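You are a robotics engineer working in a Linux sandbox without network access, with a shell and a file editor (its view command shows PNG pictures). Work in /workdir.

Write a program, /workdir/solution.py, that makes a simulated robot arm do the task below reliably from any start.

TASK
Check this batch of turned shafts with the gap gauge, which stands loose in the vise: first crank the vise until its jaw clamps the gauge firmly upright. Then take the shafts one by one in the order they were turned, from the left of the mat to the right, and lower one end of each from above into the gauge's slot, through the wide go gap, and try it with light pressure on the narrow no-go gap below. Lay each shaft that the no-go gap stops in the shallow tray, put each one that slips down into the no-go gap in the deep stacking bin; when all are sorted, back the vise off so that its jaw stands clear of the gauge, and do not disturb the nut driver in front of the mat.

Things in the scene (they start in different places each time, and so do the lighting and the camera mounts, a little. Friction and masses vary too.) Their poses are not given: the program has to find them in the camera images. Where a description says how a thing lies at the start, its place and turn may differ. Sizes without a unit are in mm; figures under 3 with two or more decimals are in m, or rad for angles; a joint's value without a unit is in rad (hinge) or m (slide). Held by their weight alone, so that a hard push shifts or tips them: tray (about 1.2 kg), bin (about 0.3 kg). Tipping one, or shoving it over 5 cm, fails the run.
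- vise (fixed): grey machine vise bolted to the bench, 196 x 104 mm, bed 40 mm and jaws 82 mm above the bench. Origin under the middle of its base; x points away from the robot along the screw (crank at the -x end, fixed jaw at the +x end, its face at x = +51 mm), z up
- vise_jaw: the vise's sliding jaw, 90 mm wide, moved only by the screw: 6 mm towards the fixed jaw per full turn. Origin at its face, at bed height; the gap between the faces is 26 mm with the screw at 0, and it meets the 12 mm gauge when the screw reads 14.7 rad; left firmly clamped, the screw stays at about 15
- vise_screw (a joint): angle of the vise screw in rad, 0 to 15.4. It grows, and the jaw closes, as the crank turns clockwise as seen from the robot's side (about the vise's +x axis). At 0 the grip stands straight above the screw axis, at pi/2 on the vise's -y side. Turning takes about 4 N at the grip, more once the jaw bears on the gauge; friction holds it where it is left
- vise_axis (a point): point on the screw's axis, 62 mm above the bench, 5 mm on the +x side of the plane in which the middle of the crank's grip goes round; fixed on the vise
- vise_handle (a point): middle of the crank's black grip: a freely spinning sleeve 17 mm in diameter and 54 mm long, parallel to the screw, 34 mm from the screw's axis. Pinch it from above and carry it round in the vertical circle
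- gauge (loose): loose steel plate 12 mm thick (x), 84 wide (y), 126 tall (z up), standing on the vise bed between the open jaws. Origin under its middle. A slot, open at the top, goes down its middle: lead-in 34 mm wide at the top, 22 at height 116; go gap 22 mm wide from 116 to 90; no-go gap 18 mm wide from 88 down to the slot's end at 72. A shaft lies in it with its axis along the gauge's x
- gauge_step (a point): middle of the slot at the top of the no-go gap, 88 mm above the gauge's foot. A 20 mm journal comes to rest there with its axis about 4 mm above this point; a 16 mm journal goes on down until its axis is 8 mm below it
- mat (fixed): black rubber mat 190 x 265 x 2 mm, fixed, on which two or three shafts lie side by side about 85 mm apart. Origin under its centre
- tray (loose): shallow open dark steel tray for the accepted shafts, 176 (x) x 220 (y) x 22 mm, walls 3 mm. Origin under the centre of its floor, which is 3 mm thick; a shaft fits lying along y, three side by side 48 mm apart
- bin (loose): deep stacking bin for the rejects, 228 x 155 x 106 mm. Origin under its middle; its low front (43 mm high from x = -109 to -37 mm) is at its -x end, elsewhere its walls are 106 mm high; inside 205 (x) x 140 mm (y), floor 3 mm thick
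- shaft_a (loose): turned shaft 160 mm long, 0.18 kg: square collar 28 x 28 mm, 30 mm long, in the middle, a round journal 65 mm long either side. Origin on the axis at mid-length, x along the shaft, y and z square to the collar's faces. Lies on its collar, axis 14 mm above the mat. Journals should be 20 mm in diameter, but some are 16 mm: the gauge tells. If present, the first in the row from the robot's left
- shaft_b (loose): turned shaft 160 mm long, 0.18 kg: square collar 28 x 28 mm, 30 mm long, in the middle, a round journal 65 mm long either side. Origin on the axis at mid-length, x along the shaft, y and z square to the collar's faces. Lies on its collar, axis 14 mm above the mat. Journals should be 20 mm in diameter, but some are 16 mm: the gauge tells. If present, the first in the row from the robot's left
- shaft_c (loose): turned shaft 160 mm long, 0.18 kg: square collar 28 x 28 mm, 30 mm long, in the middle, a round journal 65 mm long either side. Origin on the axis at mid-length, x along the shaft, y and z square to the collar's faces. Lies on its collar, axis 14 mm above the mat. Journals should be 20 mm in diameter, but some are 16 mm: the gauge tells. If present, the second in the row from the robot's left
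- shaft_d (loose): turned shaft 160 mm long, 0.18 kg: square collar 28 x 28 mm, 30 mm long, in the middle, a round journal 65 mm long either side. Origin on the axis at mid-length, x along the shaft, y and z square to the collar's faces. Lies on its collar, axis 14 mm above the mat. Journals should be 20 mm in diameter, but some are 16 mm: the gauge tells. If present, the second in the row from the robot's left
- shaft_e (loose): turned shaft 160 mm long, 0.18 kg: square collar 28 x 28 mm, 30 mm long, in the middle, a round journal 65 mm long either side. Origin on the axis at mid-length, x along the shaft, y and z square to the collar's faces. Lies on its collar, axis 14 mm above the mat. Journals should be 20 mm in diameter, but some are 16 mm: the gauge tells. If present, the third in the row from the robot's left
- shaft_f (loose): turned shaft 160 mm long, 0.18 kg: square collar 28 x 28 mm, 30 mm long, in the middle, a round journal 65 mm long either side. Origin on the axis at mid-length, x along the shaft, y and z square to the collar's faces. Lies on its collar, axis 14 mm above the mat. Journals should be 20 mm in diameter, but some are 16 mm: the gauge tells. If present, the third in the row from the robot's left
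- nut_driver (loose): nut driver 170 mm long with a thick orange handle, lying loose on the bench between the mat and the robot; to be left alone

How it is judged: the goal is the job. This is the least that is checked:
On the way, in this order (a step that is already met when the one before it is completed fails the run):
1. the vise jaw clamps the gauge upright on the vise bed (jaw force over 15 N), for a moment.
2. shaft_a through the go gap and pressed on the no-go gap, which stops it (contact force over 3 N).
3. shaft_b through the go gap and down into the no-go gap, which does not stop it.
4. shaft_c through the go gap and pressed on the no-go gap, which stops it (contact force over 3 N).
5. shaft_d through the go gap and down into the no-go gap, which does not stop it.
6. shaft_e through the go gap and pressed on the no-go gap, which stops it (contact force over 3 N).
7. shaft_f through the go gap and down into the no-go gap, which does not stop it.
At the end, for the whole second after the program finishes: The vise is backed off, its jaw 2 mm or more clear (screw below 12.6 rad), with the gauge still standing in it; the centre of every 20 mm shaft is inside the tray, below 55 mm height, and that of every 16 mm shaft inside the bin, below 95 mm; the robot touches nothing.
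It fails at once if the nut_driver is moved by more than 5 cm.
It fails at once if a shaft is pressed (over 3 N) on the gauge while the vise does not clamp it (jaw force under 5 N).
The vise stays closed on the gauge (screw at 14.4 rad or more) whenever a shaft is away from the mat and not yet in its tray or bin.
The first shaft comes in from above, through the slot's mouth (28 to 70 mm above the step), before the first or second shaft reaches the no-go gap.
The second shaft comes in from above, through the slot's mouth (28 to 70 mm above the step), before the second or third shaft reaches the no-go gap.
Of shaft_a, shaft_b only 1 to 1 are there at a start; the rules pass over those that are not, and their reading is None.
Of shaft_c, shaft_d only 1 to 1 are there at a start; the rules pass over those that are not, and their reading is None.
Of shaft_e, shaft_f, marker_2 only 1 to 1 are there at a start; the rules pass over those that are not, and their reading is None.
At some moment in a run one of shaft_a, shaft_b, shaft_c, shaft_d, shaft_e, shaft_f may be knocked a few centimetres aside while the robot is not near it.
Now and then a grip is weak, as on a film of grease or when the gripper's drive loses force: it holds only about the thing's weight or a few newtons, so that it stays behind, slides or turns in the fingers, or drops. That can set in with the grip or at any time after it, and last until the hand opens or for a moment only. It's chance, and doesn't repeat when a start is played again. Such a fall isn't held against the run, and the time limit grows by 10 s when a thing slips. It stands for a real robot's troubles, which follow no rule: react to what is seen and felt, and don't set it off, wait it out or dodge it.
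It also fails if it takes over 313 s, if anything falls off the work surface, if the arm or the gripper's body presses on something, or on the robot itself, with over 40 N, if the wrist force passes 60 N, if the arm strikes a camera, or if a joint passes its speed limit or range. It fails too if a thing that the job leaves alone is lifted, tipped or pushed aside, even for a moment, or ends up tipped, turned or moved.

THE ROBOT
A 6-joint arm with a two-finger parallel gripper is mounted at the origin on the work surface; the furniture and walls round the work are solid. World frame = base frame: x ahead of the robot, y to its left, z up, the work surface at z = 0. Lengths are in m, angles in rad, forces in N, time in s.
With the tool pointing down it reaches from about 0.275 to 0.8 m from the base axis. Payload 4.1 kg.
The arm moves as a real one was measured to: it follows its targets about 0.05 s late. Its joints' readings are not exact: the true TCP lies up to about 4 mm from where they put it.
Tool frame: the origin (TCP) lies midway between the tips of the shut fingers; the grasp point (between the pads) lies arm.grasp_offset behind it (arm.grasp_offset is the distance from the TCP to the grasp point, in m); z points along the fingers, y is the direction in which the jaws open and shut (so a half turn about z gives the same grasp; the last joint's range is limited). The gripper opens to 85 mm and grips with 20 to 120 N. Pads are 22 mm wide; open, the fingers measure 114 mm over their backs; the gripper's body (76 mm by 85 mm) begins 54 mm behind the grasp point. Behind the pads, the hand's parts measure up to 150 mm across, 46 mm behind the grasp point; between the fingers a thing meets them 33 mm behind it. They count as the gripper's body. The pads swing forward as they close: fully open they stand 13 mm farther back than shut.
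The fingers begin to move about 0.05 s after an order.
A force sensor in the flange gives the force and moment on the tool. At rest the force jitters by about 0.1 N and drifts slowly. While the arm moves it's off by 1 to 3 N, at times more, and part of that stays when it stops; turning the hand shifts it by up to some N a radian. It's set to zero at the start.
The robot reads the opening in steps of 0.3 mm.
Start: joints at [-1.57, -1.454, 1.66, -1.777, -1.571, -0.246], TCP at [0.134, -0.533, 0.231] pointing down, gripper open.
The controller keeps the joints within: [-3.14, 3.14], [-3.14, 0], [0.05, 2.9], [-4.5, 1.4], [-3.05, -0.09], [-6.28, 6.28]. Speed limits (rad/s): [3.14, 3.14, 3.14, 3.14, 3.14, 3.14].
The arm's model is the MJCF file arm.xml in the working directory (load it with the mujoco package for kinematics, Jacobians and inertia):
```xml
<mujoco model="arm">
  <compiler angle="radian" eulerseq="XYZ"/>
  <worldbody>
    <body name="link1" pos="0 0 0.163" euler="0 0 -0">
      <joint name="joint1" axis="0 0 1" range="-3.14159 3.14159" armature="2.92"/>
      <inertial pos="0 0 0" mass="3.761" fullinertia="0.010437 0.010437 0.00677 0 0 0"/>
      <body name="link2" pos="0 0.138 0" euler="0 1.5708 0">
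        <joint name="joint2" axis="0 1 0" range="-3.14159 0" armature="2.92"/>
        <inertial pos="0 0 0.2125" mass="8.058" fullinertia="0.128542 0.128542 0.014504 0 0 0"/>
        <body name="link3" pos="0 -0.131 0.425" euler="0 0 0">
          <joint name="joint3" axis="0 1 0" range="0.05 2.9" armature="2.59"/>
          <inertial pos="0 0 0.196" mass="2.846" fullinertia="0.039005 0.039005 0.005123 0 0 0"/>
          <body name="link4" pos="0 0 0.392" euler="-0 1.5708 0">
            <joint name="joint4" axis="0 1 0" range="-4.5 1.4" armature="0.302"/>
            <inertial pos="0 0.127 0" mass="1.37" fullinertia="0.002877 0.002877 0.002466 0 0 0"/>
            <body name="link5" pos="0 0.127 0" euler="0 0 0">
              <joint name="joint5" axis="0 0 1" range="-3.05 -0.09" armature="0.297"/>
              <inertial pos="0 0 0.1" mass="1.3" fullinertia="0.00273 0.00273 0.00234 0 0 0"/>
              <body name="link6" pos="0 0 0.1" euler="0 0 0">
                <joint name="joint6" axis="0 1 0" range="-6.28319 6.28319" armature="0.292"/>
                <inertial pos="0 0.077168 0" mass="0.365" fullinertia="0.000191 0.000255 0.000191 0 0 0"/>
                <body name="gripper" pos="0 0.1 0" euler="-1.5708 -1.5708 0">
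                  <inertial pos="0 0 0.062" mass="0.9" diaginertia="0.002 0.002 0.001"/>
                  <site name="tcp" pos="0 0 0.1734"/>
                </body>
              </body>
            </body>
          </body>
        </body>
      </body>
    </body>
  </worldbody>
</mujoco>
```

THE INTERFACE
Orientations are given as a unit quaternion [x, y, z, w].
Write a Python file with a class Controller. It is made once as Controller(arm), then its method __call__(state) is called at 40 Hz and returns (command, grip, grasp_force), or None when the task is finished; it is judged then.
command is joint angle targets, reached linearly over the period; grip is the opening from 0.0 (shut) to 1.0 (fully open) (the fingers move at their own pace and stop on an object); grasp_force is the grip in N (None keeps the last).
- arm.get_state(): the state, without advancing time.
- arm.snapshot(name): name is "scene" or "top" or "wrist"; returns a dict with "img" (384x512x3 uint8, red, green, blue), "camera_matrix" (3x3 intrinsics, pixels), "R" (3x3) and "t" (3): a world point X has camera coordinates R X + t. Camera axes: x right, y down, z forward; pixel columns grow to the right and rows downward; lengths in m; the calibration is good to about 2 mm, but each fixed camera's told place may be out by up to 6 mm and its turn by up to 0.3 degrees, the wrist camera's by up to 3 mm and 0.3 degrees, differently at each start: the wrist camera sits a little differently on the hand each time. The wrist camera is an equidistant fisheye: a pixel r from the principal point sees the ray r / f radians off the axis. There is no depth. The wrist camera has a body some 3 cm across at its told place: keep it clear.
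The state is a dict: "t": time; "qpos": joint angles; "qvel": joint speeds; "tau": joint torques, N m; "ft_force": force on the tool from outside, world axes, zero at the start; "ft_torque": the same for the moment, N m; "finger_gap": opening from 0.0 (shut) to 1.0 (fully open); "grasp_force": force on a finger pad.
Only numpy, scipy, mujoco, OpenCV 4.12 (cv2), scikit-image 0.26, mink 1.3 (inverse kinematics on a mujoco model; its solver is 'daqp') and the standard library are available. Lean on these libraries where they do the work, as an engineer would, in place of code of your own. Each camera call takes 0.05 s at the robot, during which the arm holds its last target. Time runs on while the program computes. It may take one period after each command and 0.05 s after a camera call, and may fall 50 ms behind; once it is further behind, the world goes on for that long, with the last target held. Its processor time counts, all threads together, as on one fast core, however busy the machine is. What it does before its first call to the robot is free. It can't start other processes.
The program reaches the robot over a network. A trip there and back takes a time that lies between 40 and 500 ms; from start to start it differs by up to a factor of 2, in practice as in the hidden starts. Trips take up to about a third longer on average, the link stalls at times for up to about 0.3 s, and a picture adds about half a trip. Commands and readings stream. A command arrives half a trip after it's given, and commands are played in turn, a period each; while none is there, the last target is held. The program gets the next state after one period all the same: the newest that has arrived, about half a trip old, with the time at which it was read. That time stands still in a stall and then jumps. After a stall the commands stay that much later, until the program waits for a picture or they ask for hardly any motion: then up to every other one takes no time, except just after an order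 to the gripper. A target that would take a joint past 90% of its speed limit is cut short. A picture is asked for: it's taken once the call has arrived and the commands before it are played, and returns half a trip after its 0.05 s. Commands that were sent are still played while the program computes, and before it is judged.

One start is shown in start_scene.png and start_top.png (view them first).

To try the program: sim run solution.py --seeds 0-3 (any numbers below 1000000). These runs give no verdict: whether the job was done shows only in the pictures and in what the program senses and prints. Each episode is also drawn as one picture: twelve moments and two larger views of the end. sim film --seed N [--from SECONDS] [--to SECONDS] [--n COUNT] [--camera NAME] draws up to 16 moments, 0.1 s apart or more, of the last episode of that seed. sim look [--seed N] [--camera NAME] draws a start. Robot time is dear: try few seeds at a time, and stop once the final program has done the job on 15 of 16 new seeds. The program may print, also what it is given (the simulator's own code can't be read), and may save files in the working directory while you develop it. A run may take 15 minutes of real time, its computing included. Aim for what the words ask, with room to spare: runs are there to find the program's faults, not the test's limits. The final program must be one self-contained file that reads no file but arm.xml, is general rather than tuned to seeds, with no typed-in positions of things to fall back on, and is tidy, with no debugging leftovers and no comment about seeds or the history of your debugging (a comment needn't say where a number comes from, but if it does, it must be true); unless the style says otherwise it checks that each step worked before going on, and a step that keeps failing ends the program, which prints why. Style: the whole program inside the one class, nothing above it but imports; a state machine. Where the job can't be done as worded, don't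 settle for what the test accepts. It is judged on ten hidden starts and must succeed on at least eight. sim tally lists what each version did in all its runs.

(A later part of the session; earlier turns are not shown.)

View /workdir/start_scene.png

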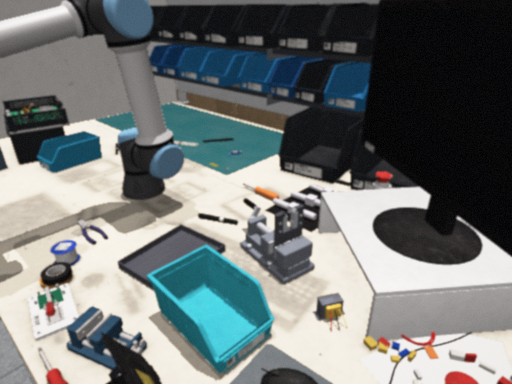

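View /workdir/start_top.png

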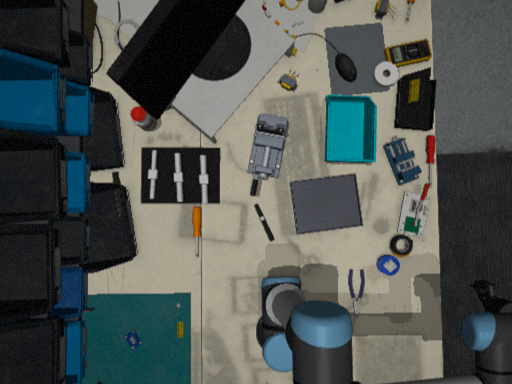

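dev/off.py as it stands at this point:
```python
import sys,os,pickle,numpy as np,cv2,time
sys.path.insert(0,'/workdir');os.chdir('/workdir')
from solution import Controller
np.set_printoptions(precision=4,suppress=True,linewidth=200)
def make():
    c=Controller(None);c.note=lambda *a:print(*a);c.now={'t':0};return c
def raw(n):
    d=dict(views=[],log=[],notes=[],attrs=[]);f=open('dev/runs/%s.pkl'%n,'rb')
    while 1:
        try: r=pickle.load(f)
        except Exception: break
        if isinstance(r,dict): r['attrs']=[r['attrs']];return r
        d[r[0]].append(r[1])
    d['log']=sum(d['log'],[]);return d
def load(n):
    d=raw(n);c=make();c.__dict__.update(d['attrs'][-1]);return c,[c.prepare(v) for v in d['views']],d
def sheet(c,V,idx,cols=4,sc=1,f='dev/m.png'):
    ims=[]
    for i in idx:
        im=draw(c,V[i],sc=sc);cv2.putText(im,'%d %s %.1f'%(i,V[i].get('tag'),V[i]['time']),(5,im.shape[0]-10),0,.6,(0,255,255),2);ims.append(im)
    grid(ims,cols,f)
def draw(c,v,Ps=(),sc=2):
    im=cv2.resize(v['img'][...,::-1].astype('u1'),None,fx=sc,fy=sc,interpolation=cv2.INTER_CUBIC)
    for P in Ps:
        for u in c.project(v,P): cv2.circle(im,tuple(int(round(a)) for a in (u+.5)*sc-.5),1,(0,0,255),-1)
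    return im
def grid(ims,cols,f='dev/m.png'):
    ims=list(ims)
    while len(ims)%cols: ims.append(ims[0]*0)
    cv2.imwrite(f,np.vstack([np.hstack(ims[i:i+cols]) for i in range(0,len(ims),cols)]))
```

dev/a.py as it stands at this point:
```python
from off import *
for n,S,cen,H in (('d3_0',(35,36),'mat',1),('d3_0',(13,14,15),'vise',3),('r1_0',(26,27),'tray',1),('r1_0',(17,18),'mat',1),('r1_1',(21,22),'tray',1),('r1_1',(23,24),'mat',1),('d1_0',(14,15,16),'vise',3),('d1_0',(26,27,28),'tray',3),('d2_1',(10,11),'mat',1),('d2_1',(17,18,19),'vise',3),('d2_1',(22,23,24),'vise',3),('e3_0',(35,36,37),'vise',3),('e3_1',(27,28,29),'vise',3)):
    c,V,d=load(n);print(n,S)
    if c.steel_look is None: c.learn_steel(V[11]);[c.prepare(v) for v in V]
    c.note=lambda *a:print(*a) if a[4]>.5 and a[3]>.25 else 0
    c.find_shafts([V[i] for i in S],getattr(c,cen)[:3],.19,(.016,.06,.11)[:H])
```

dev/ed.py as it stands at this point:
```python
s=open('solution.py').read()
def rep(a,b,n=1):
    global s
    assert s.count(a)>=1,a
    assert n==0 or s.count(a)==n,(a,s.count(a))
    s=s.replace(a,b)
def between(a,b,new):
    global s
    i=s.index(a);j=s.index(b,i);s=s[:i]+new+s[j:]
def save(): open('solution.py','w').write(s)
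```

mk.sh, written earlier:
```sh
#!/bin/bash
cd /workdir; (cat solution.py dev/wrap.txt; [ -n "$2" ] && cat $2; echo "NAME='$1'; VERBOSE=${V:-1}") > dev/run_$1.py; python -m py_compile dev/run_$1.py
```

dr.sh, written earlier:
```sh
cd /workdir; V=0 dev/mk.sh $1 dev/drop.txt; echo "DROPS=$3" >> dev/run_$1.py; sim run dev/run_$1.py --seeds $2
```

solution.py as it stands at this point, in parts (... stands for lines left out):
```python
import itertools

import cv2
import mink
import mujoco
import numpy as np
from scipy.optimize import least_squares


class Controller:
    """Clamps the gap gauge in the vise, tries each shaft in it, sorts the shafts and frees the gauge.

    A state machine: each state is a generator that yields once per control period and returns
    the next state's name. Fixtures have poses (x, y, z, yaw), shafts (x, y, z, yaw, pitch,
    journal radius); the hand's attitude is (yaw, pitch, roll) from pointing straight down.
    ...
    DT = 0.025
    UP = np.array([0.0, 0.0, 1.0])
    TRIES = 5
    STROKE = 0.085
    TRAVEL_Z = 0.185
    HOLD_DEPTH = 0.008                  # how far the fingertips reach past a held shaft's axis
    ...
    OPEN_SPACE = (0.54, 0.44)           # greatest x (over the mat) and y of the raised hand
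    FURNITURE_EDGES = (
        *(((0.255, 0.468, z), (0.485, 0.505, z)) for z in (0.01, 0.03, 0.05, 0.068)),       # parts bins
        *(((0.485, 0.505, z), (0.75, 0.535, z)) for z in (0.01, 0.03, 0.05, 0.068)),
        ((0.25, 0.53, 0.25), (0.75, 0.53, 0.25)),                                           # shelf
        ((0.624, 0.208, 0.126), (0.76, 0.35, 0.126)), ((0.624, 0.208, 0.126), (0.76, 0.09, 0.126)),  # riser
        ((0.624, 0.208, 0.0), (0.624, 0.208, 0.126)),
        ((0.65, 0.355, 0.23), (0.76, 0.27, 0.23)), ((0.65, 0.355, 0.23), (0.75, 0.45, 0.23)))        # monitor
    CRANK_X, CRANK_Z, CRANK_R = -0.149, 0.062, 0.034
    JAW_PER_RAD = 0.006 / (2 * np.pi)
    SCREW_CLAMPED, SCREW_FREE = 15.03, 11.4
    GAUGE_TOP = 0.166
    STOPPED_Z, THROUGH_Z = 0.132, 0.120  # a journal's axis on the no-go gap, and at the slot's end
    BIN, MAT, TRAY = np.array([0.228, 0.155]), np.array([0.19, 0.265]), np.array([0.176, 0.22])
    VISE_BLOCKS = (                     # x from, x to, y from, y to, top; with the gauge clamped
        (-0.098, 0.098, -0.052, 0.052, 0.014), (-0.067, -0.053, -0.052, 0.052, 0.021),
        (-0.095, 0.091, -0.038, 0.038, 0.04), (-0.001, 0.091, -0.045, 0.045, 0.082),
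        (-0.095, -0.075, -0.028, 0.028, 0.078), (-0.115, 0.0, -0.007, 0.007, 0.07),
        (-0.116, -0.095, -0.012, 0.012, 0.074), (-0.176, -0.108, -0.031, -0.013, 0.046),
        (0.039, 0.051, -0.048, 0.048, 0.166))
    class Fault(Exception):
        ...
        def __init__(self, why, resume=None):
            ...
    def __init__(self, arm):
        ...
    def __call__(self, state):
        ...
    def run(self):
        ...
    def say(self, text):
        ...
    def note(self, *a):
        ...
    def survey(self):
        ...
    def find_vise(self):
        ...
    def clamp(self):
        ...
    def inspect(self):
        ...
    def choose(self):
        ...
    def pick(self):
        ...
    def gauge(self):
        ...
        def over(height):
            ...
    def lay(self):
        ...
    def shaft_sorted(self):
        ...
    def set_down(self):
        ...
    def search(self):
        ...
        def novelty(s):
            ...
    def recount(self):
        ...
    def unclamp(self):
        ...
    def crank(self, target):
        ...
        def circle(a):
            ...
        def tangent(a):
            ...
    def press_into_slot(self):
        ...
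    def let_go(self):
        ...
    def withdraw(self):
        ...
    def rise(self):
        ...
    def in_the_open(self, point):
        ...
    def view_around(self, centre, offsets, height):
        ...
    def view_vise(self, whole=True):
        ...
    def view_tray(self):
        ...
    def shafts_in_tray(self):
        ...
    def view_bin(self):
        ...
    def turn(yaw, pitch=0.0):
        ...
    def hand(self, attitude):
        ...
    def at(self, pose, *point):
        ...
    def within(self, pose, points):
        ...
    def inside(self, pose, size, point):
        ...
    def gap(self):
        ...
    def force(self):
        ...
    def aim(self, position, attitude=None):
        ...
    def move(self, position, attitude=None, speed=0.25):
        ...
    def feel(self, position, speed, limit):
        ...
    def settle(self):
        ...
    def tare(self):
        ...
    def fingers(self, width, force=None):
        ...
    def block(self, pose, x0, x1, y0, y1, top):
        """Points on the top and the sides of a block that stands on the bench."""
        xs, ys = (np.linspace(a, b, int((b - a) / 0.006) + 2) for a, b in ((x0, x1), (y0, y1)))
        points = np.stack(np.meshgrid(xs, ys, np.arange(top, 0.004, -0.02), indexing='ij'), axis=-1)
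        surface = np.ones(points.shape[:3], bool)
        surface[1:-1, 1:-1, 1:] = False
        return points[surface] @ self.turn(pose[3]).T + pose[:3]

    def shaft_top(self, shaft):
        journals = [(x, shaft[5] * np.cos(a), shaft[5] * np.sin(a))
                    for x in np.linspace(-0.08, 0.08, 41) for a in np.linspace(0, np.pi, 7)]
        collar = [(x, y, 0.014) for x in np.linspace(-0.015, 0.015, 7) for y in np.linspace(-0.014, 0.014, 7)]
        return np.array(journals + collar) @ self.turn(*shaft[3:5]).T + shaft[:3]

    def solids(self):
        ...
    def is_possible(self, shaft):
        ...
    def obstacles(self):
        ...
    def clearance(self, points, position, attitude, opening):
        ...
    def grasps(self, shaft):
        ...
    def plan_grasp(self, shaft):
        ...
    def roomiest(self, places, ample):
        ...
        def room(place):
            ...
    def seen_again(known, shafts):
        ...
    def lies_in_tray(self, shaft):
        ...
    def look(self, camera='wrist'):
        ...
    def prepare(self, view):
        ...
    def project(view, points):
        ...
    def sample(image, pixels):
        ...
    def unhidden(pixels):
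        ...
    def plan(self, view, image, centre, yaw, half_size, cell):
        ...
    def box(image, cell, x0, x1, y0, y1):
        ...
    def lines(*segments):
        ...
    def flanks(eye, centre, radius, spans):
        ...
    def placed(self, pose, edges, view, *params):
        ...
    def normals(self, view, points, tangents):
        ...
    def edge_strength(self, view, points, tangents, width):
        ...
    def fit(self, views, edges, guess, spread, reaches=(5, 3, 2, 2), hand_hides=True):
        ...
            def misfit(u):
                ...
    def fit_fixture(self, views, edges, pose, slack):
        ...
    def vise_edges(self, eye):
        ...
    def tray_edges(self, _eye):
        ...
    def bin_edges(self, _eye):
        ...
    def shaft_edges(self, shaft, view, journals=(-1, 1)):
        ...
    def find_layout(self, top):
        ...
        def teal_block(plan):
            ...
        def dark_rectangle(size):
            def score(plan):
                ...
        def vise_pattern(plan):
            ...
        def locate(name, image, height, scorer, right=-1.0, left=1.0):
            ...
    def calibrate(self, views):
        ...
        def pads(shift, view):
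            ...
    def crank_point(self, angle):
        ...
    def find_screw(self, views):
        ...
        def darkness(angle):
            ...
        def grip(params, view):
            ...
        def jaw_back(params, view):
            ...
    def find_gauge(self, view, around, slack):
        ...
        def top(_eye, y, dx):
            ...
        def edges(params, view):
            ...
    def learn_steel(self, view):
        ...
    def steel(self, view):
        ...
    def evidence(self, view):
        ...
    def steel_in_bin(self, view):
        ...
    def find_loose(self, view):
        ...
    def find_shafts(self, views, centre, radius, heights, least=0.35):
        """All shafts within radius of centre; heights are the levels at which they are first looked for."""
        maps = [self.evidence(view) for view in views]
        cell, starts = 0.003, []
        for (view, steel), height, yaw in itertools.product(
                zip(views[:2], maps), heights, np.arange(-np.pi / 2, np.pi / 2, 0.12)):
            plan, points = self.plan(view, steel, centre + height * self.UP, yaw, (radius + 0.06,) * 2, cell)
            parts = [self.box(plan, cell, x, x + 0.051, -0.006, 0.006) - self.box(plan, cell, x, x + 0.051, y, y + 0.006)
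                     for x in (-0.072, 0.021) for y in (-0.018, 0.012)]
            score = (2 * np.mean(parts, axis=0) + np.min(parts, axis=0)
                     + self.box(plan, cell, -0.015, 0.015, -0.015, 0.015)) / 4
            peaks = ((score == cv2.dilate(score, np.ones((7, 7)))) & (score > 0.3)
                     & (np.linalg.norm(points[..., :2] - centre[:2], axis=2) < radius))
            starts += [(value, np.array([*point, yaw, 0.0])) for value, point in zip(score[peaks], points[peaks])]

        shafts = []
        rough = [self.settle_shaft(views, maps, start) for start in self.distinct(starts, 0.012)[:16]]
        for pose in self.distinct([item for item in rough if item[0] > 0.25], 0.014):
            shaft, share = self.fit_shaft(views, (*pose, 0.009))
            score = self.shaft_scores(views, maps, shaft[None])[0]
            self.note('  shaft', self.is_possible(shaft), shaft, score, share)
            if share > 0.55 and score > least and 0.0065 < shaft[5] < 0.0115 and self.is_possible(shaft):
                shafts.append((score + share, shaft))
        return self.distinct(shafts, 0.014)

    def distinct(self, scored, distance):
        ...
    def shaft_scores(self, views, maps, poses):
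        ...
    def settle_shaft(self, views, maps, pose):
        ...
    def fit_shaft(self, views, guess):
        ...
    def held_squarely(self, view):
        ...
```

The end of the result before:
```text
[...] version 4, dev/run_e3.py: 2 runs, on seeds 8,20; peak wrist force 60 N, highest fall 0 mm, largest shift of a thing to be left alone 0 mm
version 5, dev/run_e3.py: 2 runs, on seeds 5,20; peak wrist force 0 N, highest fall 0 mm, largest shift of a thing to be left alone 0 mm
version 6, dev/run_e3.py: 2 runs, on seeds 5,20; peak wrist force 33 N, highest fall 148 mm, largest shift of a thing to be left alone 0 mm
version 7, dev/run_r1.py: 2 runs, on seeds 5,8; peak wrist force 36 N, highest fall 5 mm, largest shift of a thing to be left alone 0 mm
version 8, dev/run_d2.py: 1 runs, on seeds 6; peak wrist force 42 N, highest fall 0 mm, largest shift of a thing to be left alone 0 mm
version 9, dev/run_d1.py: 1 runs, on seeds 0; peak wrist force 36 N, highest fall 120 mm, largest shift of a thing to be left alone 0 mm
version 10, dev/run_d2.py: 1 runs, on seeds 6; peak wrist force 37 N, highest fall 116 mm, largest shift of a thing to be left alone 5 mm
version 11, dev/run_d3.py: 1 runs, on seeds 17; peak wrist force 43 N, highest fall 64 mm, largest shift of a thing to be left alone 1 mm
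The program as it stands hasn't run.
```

```bash
cd /workdir && sed -n 775,850p solution.py; echo ......; sed -n 1098,1150p solution.py; cat dev/x.py | head -60; cat dev/drop.txt
```

```text
        steps = np.concatenate([np.arange(count) / (count - 1) for count in counts])
        return (np.repeat(starts, counts, axis=0) + steps[:, None] * spans,
                spans / np.linalg.norm(spans, axis=1, keepdims=True))

    @staticmethod
    def flanks(eye, centre, radius, spans):
        """Outline, as seen from eye, of a cylinder along x through centre = (y, z)."""
        sight = eye[1:] - centre
        near = radius / np.linalg.norm(sight)
        sight = sight / np.linalg.norm(sight)
        segments = []
        for side in (-1, 1):
            y, z = centre + radius * (near * sight + side * np.sqrt(1 - near ** 2) * sight[::-1] * [-1, 1])
            segments += [((a, y, z), (b, y, z), count) for a, b, count in spans]
        return segments

    def placed(self, pose, edges, view, *params):
        """World points and tangents of edges(eye, *params), which are given in a fixture's frame."""
        rotation = self.turn(pose[3])
        points, tangents = edges(self.within(pose, view['eye']), *params)
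        return points @ rotation.T + pose[:3], tangents @ rotation.T

    def normals(self, view, points, tangents):
        pixels = self.project(view, points)
        along = self.project(view, points + 1e-4 * tangents) - pixels
        return pixels, along[..., ::-1] * [1, -1] / np.linalg.norm(along, axis=-1, keepdims=True)

    def edge_strength(self, view, points, tangents, width):
        """From 0 to 1, how clearly the picture has edges within width pixels of the points."""
        pixels, across = self.normals(view, points, tangents)
        step = self.sample(view['shade'], pixels + width * across) - self.sample(view['shade'], pixels - width * across)
        return np.minimum(np.linalg.norm(step, axis=-1) / 0.25, 1.0).mean(axis=-1)

    def fit(self, views, edges, guess, spread, reaches=(5, 3, 2, 2), hand_hides=True):
        """Adjusts the parameters of edges(params, view) until they lie on the edges in the views.

        Returns the parameters and the share of the model's points that found an edge.
        """
        guess, spread = np.array(guess, float), np.array(spread, float)
        shift = np.zeros(len(guess))
        for reach in reaches:
            steps = np.arange(-reach - 0.5, reach + 0.51, 0.25)
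            offsets = steps[2:-2]
            matches, total = [], 0
            for view in views:
                pixels, across = self.normals(view, *edges(guess + shift * spread, view))
                profile = self.sample(view['shade'], pixels[:, None] + steps[:, None] * across[:, None])
                slope = np.linalg.norm(profile[:, 4:] - profile[:, :-4], axis=2)
                best = (slope * np.exp(-0.5 * (offsets / reach) ** 2)).argmax(axis=1)
                seen = self.unhidden(pixels) | (not hand_hides)
                found = seen & (slope[np.arange(len(best)), best] > 0.035) & (best > 0) & (best < len(offsets) - 1)
                matches.append((view, found, across[found], (pixels + offsets[best, None] * across)[found]))
                total += seen.sum()

            def misfit(u):
                return np.concatenate([
                    ((self.project(view, edges(guess + u * spread, view)[0][found]) - target) * across).sum(axis=1)
                    for view, found, across, target in matches] + [0.5 * u])

            result = least_squares(misfit, shift, loss='cauchy', f_scale=reach / 4, max_nfev=4)
            shift = result.x
        return guess + shift * spread, (np.abs(result.fun[:-len(guess)]) < 1).sum() / max(total, 1)

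    def fit_fixture(self, views, edges, pose, slack):
        """Searches up to slack round a fixture's rough pose for its edges, then fits them."""
        steps = np.arange(-slack, slack + 1e-6, 0.002)
        shifts = np.array([(x, y, 0, 0) for x in steps for y in steps])
        best = (-1, pose)
        for yaw in np.arange(-8 * slack, 8 * slack + 1e-6, 0.025):
            points, tangents = self.placed(pose + (0, 0, 0, yaw), edges, views[0])
            score = self.edge_strength(views[0], points + shifts[:, None, :3], tangents, 1.5)
            if score.max() > best[0]:
                best = (score.max(), pose + (0, 0, 0, yaw) + shifts[score.argmax()])
        return self.fit(views, lambda p, view: self.placed(p, edges, view), best[1], (0.003, 0.003, 0.002, 0.03))

    def vise_edges(self, eye):
......
        for _, pose in sorted(scored, key=lambda item: -item[0]):
            offsets = [np.abs((pose[:3] - other[:3]) @ self.turn(*other[3:5])) for other in kept]
            if not any(x < 0.1 and np.hypot(y, z) < distance for x, y, z in offsets):
                kept.append(pose)
        return kept

    def shaft_scores(self, views, maps, poses):
        """For each pose, how much more the views look like steel inside a shaft than just outside it."""
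        journal = np.r_[np.linspace(-0.076, -0.022, 7), np.linspace(0.022, 0.076, 7)]
        inside = [(x, y) for x in journal for y in (-0.0055, 0.0055)] + list(
            itertools.product((-0.01, 0, 0.01), (-0.0115, 0.0115)))
        outside = [(x, y) for x in journal for y in (-0.015, 0.015)] + list(
            itertools.product((-0.09, -0.086, 0.086, 0.09), (-0.004, 0.004)))
        x, y = np.array(inside + outside).T
        yaw, pitch = poses[:, 3:4], poses[:, 4:5]
        points = poses[:, None, :3] + np.dstack([x * np.cos(yaw) * np.cos(pitch) - y * np.sin(yaw),
                                                 x * np.sin(yaw) * np.cos(pitch) + y * np.cos(yaw), -x * np.sin(pitch)])
        values = np.mean([self.sample(steel, self.project(view, points)) for view, steel in zip(views, maps)], axis=0)
        sunk = poses[:, 2] - np.maximum(0.08 * np.abs(np.sin(poses[:, 4])), 0.005) < self.vise[2] + 0.003
        return values[:, :len(inside)].mean(axis=1) - 0.8 * values[:, len(inside):].mean(axis=1) - sunk

    def settle_shaft(self, views, maps, pose):
        """Climbs to the best score near a pose by the cross-entropy method: (score, pose)."""
        sight = (views[0]['eye'] - pose[:3]) / np.linalg.norm(views[0]['eye'] - pose[:3])
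        poses = pose + self.rng.normal(size=(400, 5)) * (0.007, 0.007, 0.002, 0.07, 0.2)
        poses[:, :3] += self.rng.normal(0, 0.018, (400, 1)) * sight
        poses[0] = pose
        for _ in range(7):
            scores = self.shaft_scores(views, maps, poses)
            elite = poses[np.argsort(-scores)[:30]]
            poses = np.vstack([elite, self.rng.multivariate_normal(elite.mean(axis=0), 1.6 * np.cov(elite.T), 200)])
        return scores.max(), elite[0]

    def fit_shaft(self, views, guess):
        return self.fit(views, self.shaft_edges, guess, (0.003, 0.003, 0.004, 0.03, 0.06, 0.001), (4, 3, 2))

    def held_squarely(self, view):
        """Whether the shaft still sits level in the fingers, as it was gripped."""
        yaw = np.arctan2(view['tool'][1, 0], view['tool'][0, 0])
        expected = np.array([*(view['tcp'] + self.HOLD_DEPTH * self.UP), yaw, 0.0,
                             0.0101 if self.shaft[5] > 0.009 else 0.0081])
        held, share = self.fit([view], lambda shaft, v: self.shaft_edges(shaft, v, (1,)), expected,
                               (0.004, 0.0003, 0.003, 0.004, 0.04, 1e-5), (7, 4, 2, 2), hand_hides=False)
        x, _, z = self.within(expected, held[:3])
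        self.note('held', self.within(expected, held[:3]), held[3:] - expected[3:], share, self.gap())
        return (share > 0.45 and 0.024 < self.gap() < 0.0295 and abs(x) < 0.008 and abs(held[4]) < 0.1
                and abs(z - 0.05 * held[4]) < 0.006)
from ed import *
rep("""        unhidden = self.unhidden(np.dstack(np.meshgrid(range(512), range(384))))
        maps = [np.where(unhidden, self.steel(view), np.float32(0.2)) for view in views]
""","""        maps = [self.evidence(view) for view in views]
""")
rep("    def steel_in_bin",'''    def evidence(self, view):
        """The steel that stands out from its surroundings; the vise or the tray may have much the same tint."""
        steel = self.steel(view)
        light = steel * view['img'].mean(axis=2)
        excess = (light - cv2.medianBlur(light.astype(np.uint8), 91)) / (0.45 * light + 1)
        unhidden = self.unhidden(np.dstack(np.meshgrid(range(512), range(384))))
        return np.where(unhidden, steel * np.clip(excess, 0, 1), 0.2).astype(np.float32)

    def steel_in_bin''')
between("        tops = [self.block(self.vise","        tops.append(self.lines","        tops = [self.block(*solid) for solid in self.solids()]\n")
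rep("    def obstacles(self):",'''    def solids(self):
        """The vise and the walls of the tray and the bin as blocks: (pose, x from, x to, y from, y to, top)."""
        blocks = [(self.vise, *block) for block in self.VISE_BLOCKS]
        x, y = self.TRAY / 2
        blocks += [(self.tray, *wall, 0.022) for wall in (
            (-x, 0.003 - x, -y, y), (x - 0.003, x, -y, y), (-x, x, -y, 0.003 - y), (-x, x, y - 0.003, y))]
        x, y = self.BIN / 2
        blocks += [(self.bin, *wall, 0.106) for wall in (
            (-x, 0.008 - x, -y, y), (-x, 0.08, -y, 0.008 - y), (-x, 0.08, y - 0.008, y))]
        return blocks

    def is_possible(self, shaft):
        """Whether the shaft stays out of the solids."""
        axis = shaft[:3] + np.linspace(-0.07, 0.07, 29)[:, None] * self.turn(*shaft[3:5])[:, 0]
        buried = np.zeros(len(axis), bool)
        for pose, x0, x1, y0, y1, top in self.solids():
            points = self.within(pose, axis)
            buried |= ((points > np.array([x0, y0, -1]) - 0.004) & (points < np.array([x1, y1, top]) + 0.004)).all(axis=1)
        return buried.mean() < 0.25

    def obstacles(self):''')
rep("share > 0.55 and score > 0.35 and 0.007 < shaft[5] < 0.0115","share > 0.55 and score > least and 0.0065 < shaft[5] < 0.0115 and self.is_possible(shaft)")
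rep("radius, heights):","radius, heights, least=0.35):")
rep("self.note('  shaft', shaft, score, share)","self.note('  shaft', self.is_possible(shaft), shaft, score, share)")
rep("((-0.05, -0.05), (-0.04, 0.05)), 0.19 + 0.02 * tries)","((-0.03, -0.05), (-0.07, 0.05)), 0.19 + 0.02 * tries)")
rep("0.21, (0.016,))","0.21, (0.016,), 0.55 - 0.05 * tries)")
rep("""3 - (len(marker) > 60)
""","""3 - (len(marker) > 60 or tries > 2)
""")
rep("(0.0007 if by_touch else 0.002)","(0.0014 if by_touch else 0.002)")
save()
    def __call__(s,st,_c=[None]):
        r=s.call0(st)
        if r is None: return r
        if not hasattr(s,'plan_'): s.plan_=list(DROPS); s.t_state=0; s.last_state=None; s.open_until=-1
        if s.state!=s.last_state: s.last_state=s.state; s.t_state=st['t']
        if s.plan_ and s.holding and s.state==s.plan_[0][0] and st['t']-s.t_state>s.plan_[0][1]:
            s.say('FORCED DROP %s at %s'%(s.plan_.pop(0),s.within(s.vise,s.tcp))); s.open_until=st['t']+0.25
        if st['t']<s.open_until: return r[0],0.42,r[2]
        return r
```

```bash
cd /workdir && cat > dev/a.py <<'E'
from off import *
c,V,d=load('r1_0')
c.__dict__.update(d['attrs'][27]); 
print(c.tray)
c.note=lambda *a:print(*a)
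S=c.find_shafts([c.prepare(V[26]),c.prepare(V[27])],c.tray[:3],0.11,(0.017,))
for s in S: print(s,c.within(c.tray,s[:3]),c.lies_in_tray(s))
grid([draw(c,V[i],[c.shaft_edges(s,V[i])[0] for s in S]) for i in (26,27)],2)
E
python dev/a.py
```

View /workdir/dev/m.png

```text
[ 0.3921 -0.1735  0.0017  0.0342]
  shaft True [ 0.346  -0.1607  0.0202 -1.5422 -0.0067  0.01  ] 0.5594678 0.9891304347826086
  shaft True [ 0.3933 -0.1877  0.0207 -1.5364 -0.0115  0.0098] 0.6294782 0.9782608695652174
  shaft True [ 0.3914 -0.0832  0.02    0.0031 -0.1046  0.0107] 0.43246755 0.5617977528089888
  shaft True [ 0.46   -0.1828  0.0581 -1.5548 -0.0539  0.0088] 0.29785788 0.5217391304347826
  shaft True [ 0.3429 -0.2448  0.0218 -1.6865  0.0949  0.0101] 0.351511 0.28804347826086957
  shaft True [ 0.4018 -0.2531  0.0473 -1.4222 -0.0793  0.0107] 0.27837828 0.29891304347826086
[ 0.3933 -0.1877  0.0207 -1.5364 -0.0115  0.0098] [ 0.0008 -0.0142  0.0191] True
[ 0.346  -0.1607  0.0202 -1.5422 -0.0067  0.01  ] [-0.0456  0.0144  0.0185] True
[ 0.3914 -0.0832  0.02    0.0031 -0.1046  0.0107] [0.0024 0.0903 0.0184] True
```

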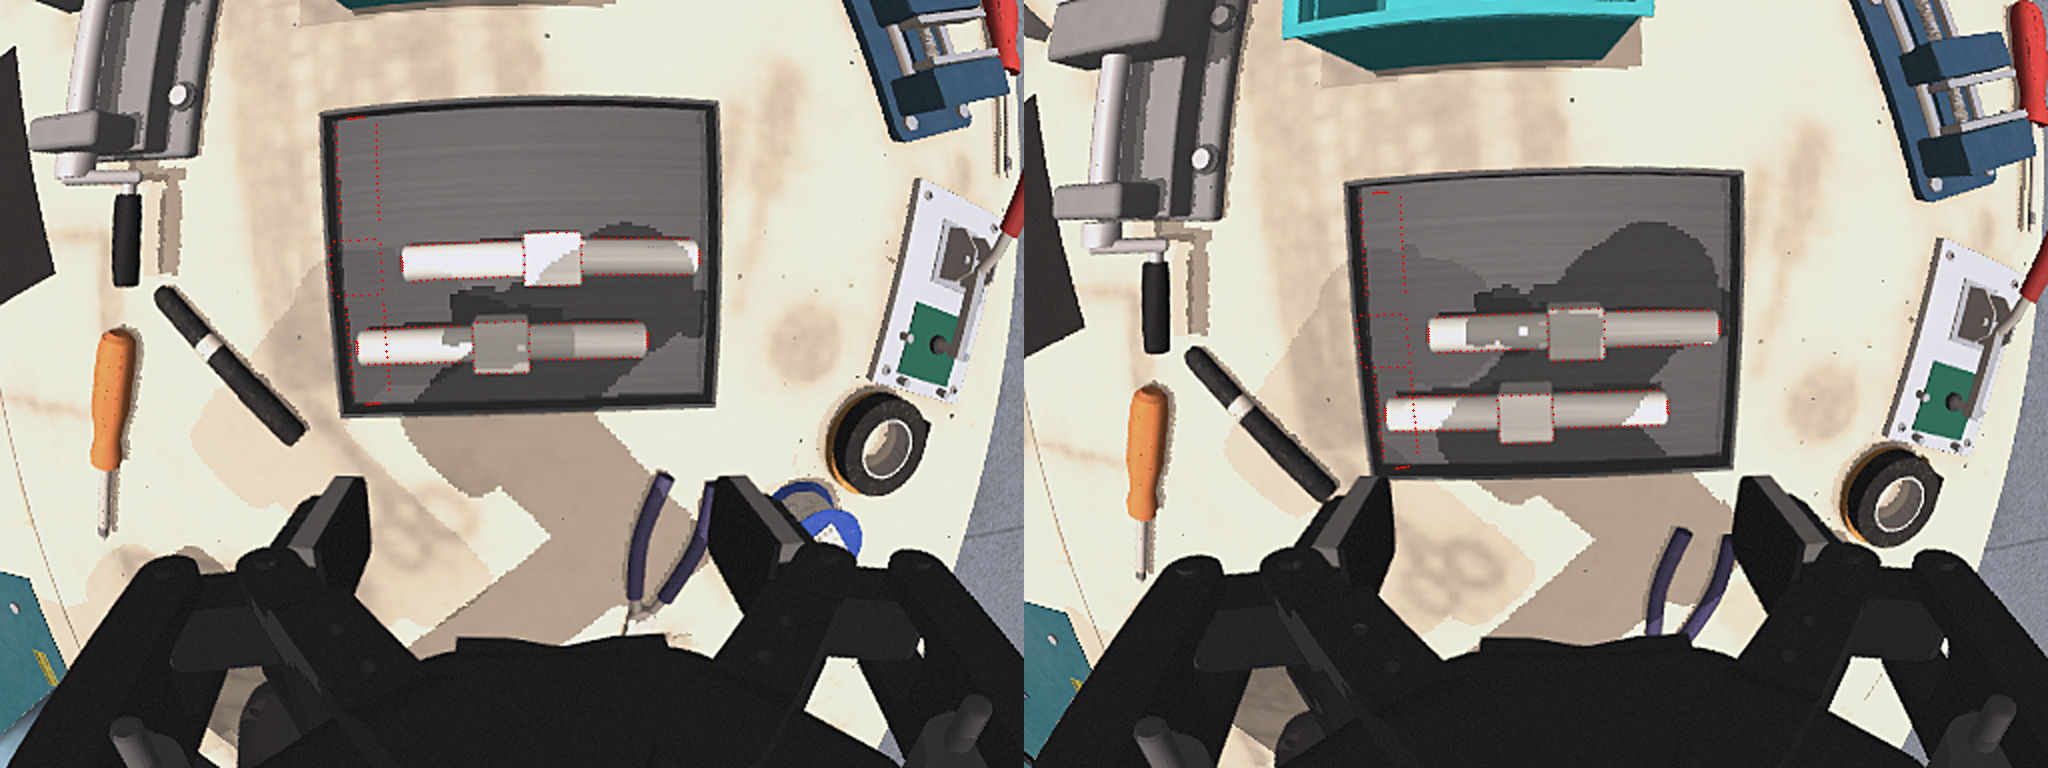

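```bash
cd /workdir && cat > dev/x.py <<'E'
from ed import *
rep("""            if share > 0.55 and score > least and""","""            if share > 0.6 and score > least and""")
rep("""        return self.distinct(shafts, 0.014)
""","""        kept = []
        for shaft in self.distinct(shafts, 0.014):
            if all(cdist(self.axis(shaft), self.axis(other)).min() > 0.009 for other in kept):
                kept.append(shaft)
        return kept
""")
rep("from scipy.optimize import least_squares\n","from scipy.optimize import least_squares\nfrom scipy.spatial.distance import cdist\n")
rep("""        axis = shaft[:3] + np.linspace(-0.07, 0.07, 29)[:, None] * self.turn(*shaft[3:5])[:, 0]
""","""        axis = self.axis(shaft)
""")
rep("""            buried |= ((points > np.array([x0, y0, -1]) - 0.004) & (points < np.array([x1, y1, top]) + 0.004)).all(axis=1)
""","""            buried |= ((points + 0.004 > (x0, y0, -1)) & (points - 0.004 < (x1, y1, top))).all(axis=1)
""")
rep("    def shaft_top(self","""    def axis(self, shaft):
        return shaft[:3] + np.linspace(-0.07, 0.07, 29)[:, None] * self.turn(*shaft[3:5])[:, 0]

    def shaft_top(self""")
save()
E
PYTHONPATH=dev python dev/x.py && python dev/a.py | tail -3
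V=0 dev/mk.sh r2; (sim run dev/run_r2.py --seeds 100-101 > dev/o1 2>&1 &  bash dev/dr.sh d4 17 "[('gauge',5.0)]" > dev/o2 2>&1; wait); cat dev/o1 dev/o2
```

```text
  shaft True [ 0.4018 -0.2531  0.0473 -1.4222 -0.0793  0.0107] 0.27837828 0.29891304347826086
[ 0.3933 -0.1877  0.0207 -1.5364 -0.0115  0.0098] [ 0.0008 -0.0142  0.0191] True
[ 0.346  -0.1607  0.0202 -1.5422 -0.0067  0.01  ] [-0.0456  0.0144  0.0185] True
seed 100: ran (135.08 s, 3.75 s of it while the program computed)
  peaks (forces smoothed over 0.04 s; joint_speed as a share of its limit): {'wrist_N': 44.16, 'joint_speed': 0.52}
  printed:
    LOG r2_1
      30.3 s  vise tight: screw at about 15.02 rad, 33 N at the grip
      58.2 s  axis at 130.8 mm: the no-go gap stops the shaft
      68.3 s  the shaft is in the tray
      78.7 s  vise tight: screw at about 15.02 rad, 32 N at the grip
     100.6 s  axis at 119.4 mm: the no-go gap passes the shaft
     107.8 s  the shaft is in the bin
     133.6 s  vise backed off: screw at 11.33 rad
     133.6 s  all shafts are sorted and the gauge is free
seed 101: ran (202.84 s, 5.5 s of it while the program computed)
  peaks (forces smoothed over 0.04 s; joint_speed as a share of its limit): {'wrist_N': 34.33, 'joint_speed': 0.56}
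  printed:
    LOG r2_0
      32.9 s  vise tight: screw at about 15.02 rad, 34 N at the grip
      63.7 s  gauge: the reading does not fit the look of the journal: trying it again
      89.1 s  axis at 131.0 mm: the no-go gap stops the shaft
      98.8 s  the shaft is in the tray
     109.0 s  vise tight: screw at about 15.02 rad, 33 N at the grip
     126.9 s  axis at 131.3 mm: the no-go gap stops the shaft
     138.2 s  the shaft is in the tray
     147.9 s  vise tight: screw at about 15.02 rad, 32 N at the grip
     168.7 s  axis at 119.8 mm: the no-go gap passes the shaft
     175.8 s  the shaft is in the bin
     201.4 s  vise backed off: screw at 11.28 rad
     201.4 s  all shafts are sorted and the gauge is free
seed 100 drawn, picture: /workdir/pics/film_18_100.png
seed 101 drawn, picture: /workdir/pics/film_18_101.png
2 run
seed 17: ran (220.83 s, 6.27 s of it while the program computed)
  peaks (forces smoothed over 0.04 s; joint_speed as a share of its limit): {'wrist_N': 42.81, 'joint_speed': 0.73}
  printed:
    LOG d4_0
      31.9 s  vise tight: screw at about 15.02 rad, 34 N at the grip
      55.8 s  FORCED DROP ('gauge', 5.0) at [-0.0051 -0.0049  0.1328]
      56.5 s  gauge: the shaft has slipped from the fingers
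      68.8 s  gauge: the shaft has shifted in the fingers
      90.2 s  vise tight: screw at about 15.01 rad, 34 N at the grip
     106.1 s  axis at 131.1 mm: the no-go gap stops the shaft
     116.1 s  the shaft is in the tray
     126.3 s  vise tight: screw at about 15.01 rad, 34 N at the grip
     147.2 s  axis at 119.8 mm: the no-go gap passes the shaft
     154.4 s  the shaft is in the bin
     164.6 s  vise tight: screw at about 15.02 rad, 35 N at the grip
     185.6 s  axis at 119.8 mm: the no-go gap passes the shaft
     193.3 s  the shaft is in the bin
     219.4 s  vise backed off: screw at 11.32 rad
     219.4 s  all shafts are sorted and the gauge is free
seed 17 drawn, picture: /workdir/pics/film_19_17.png
1 run
```

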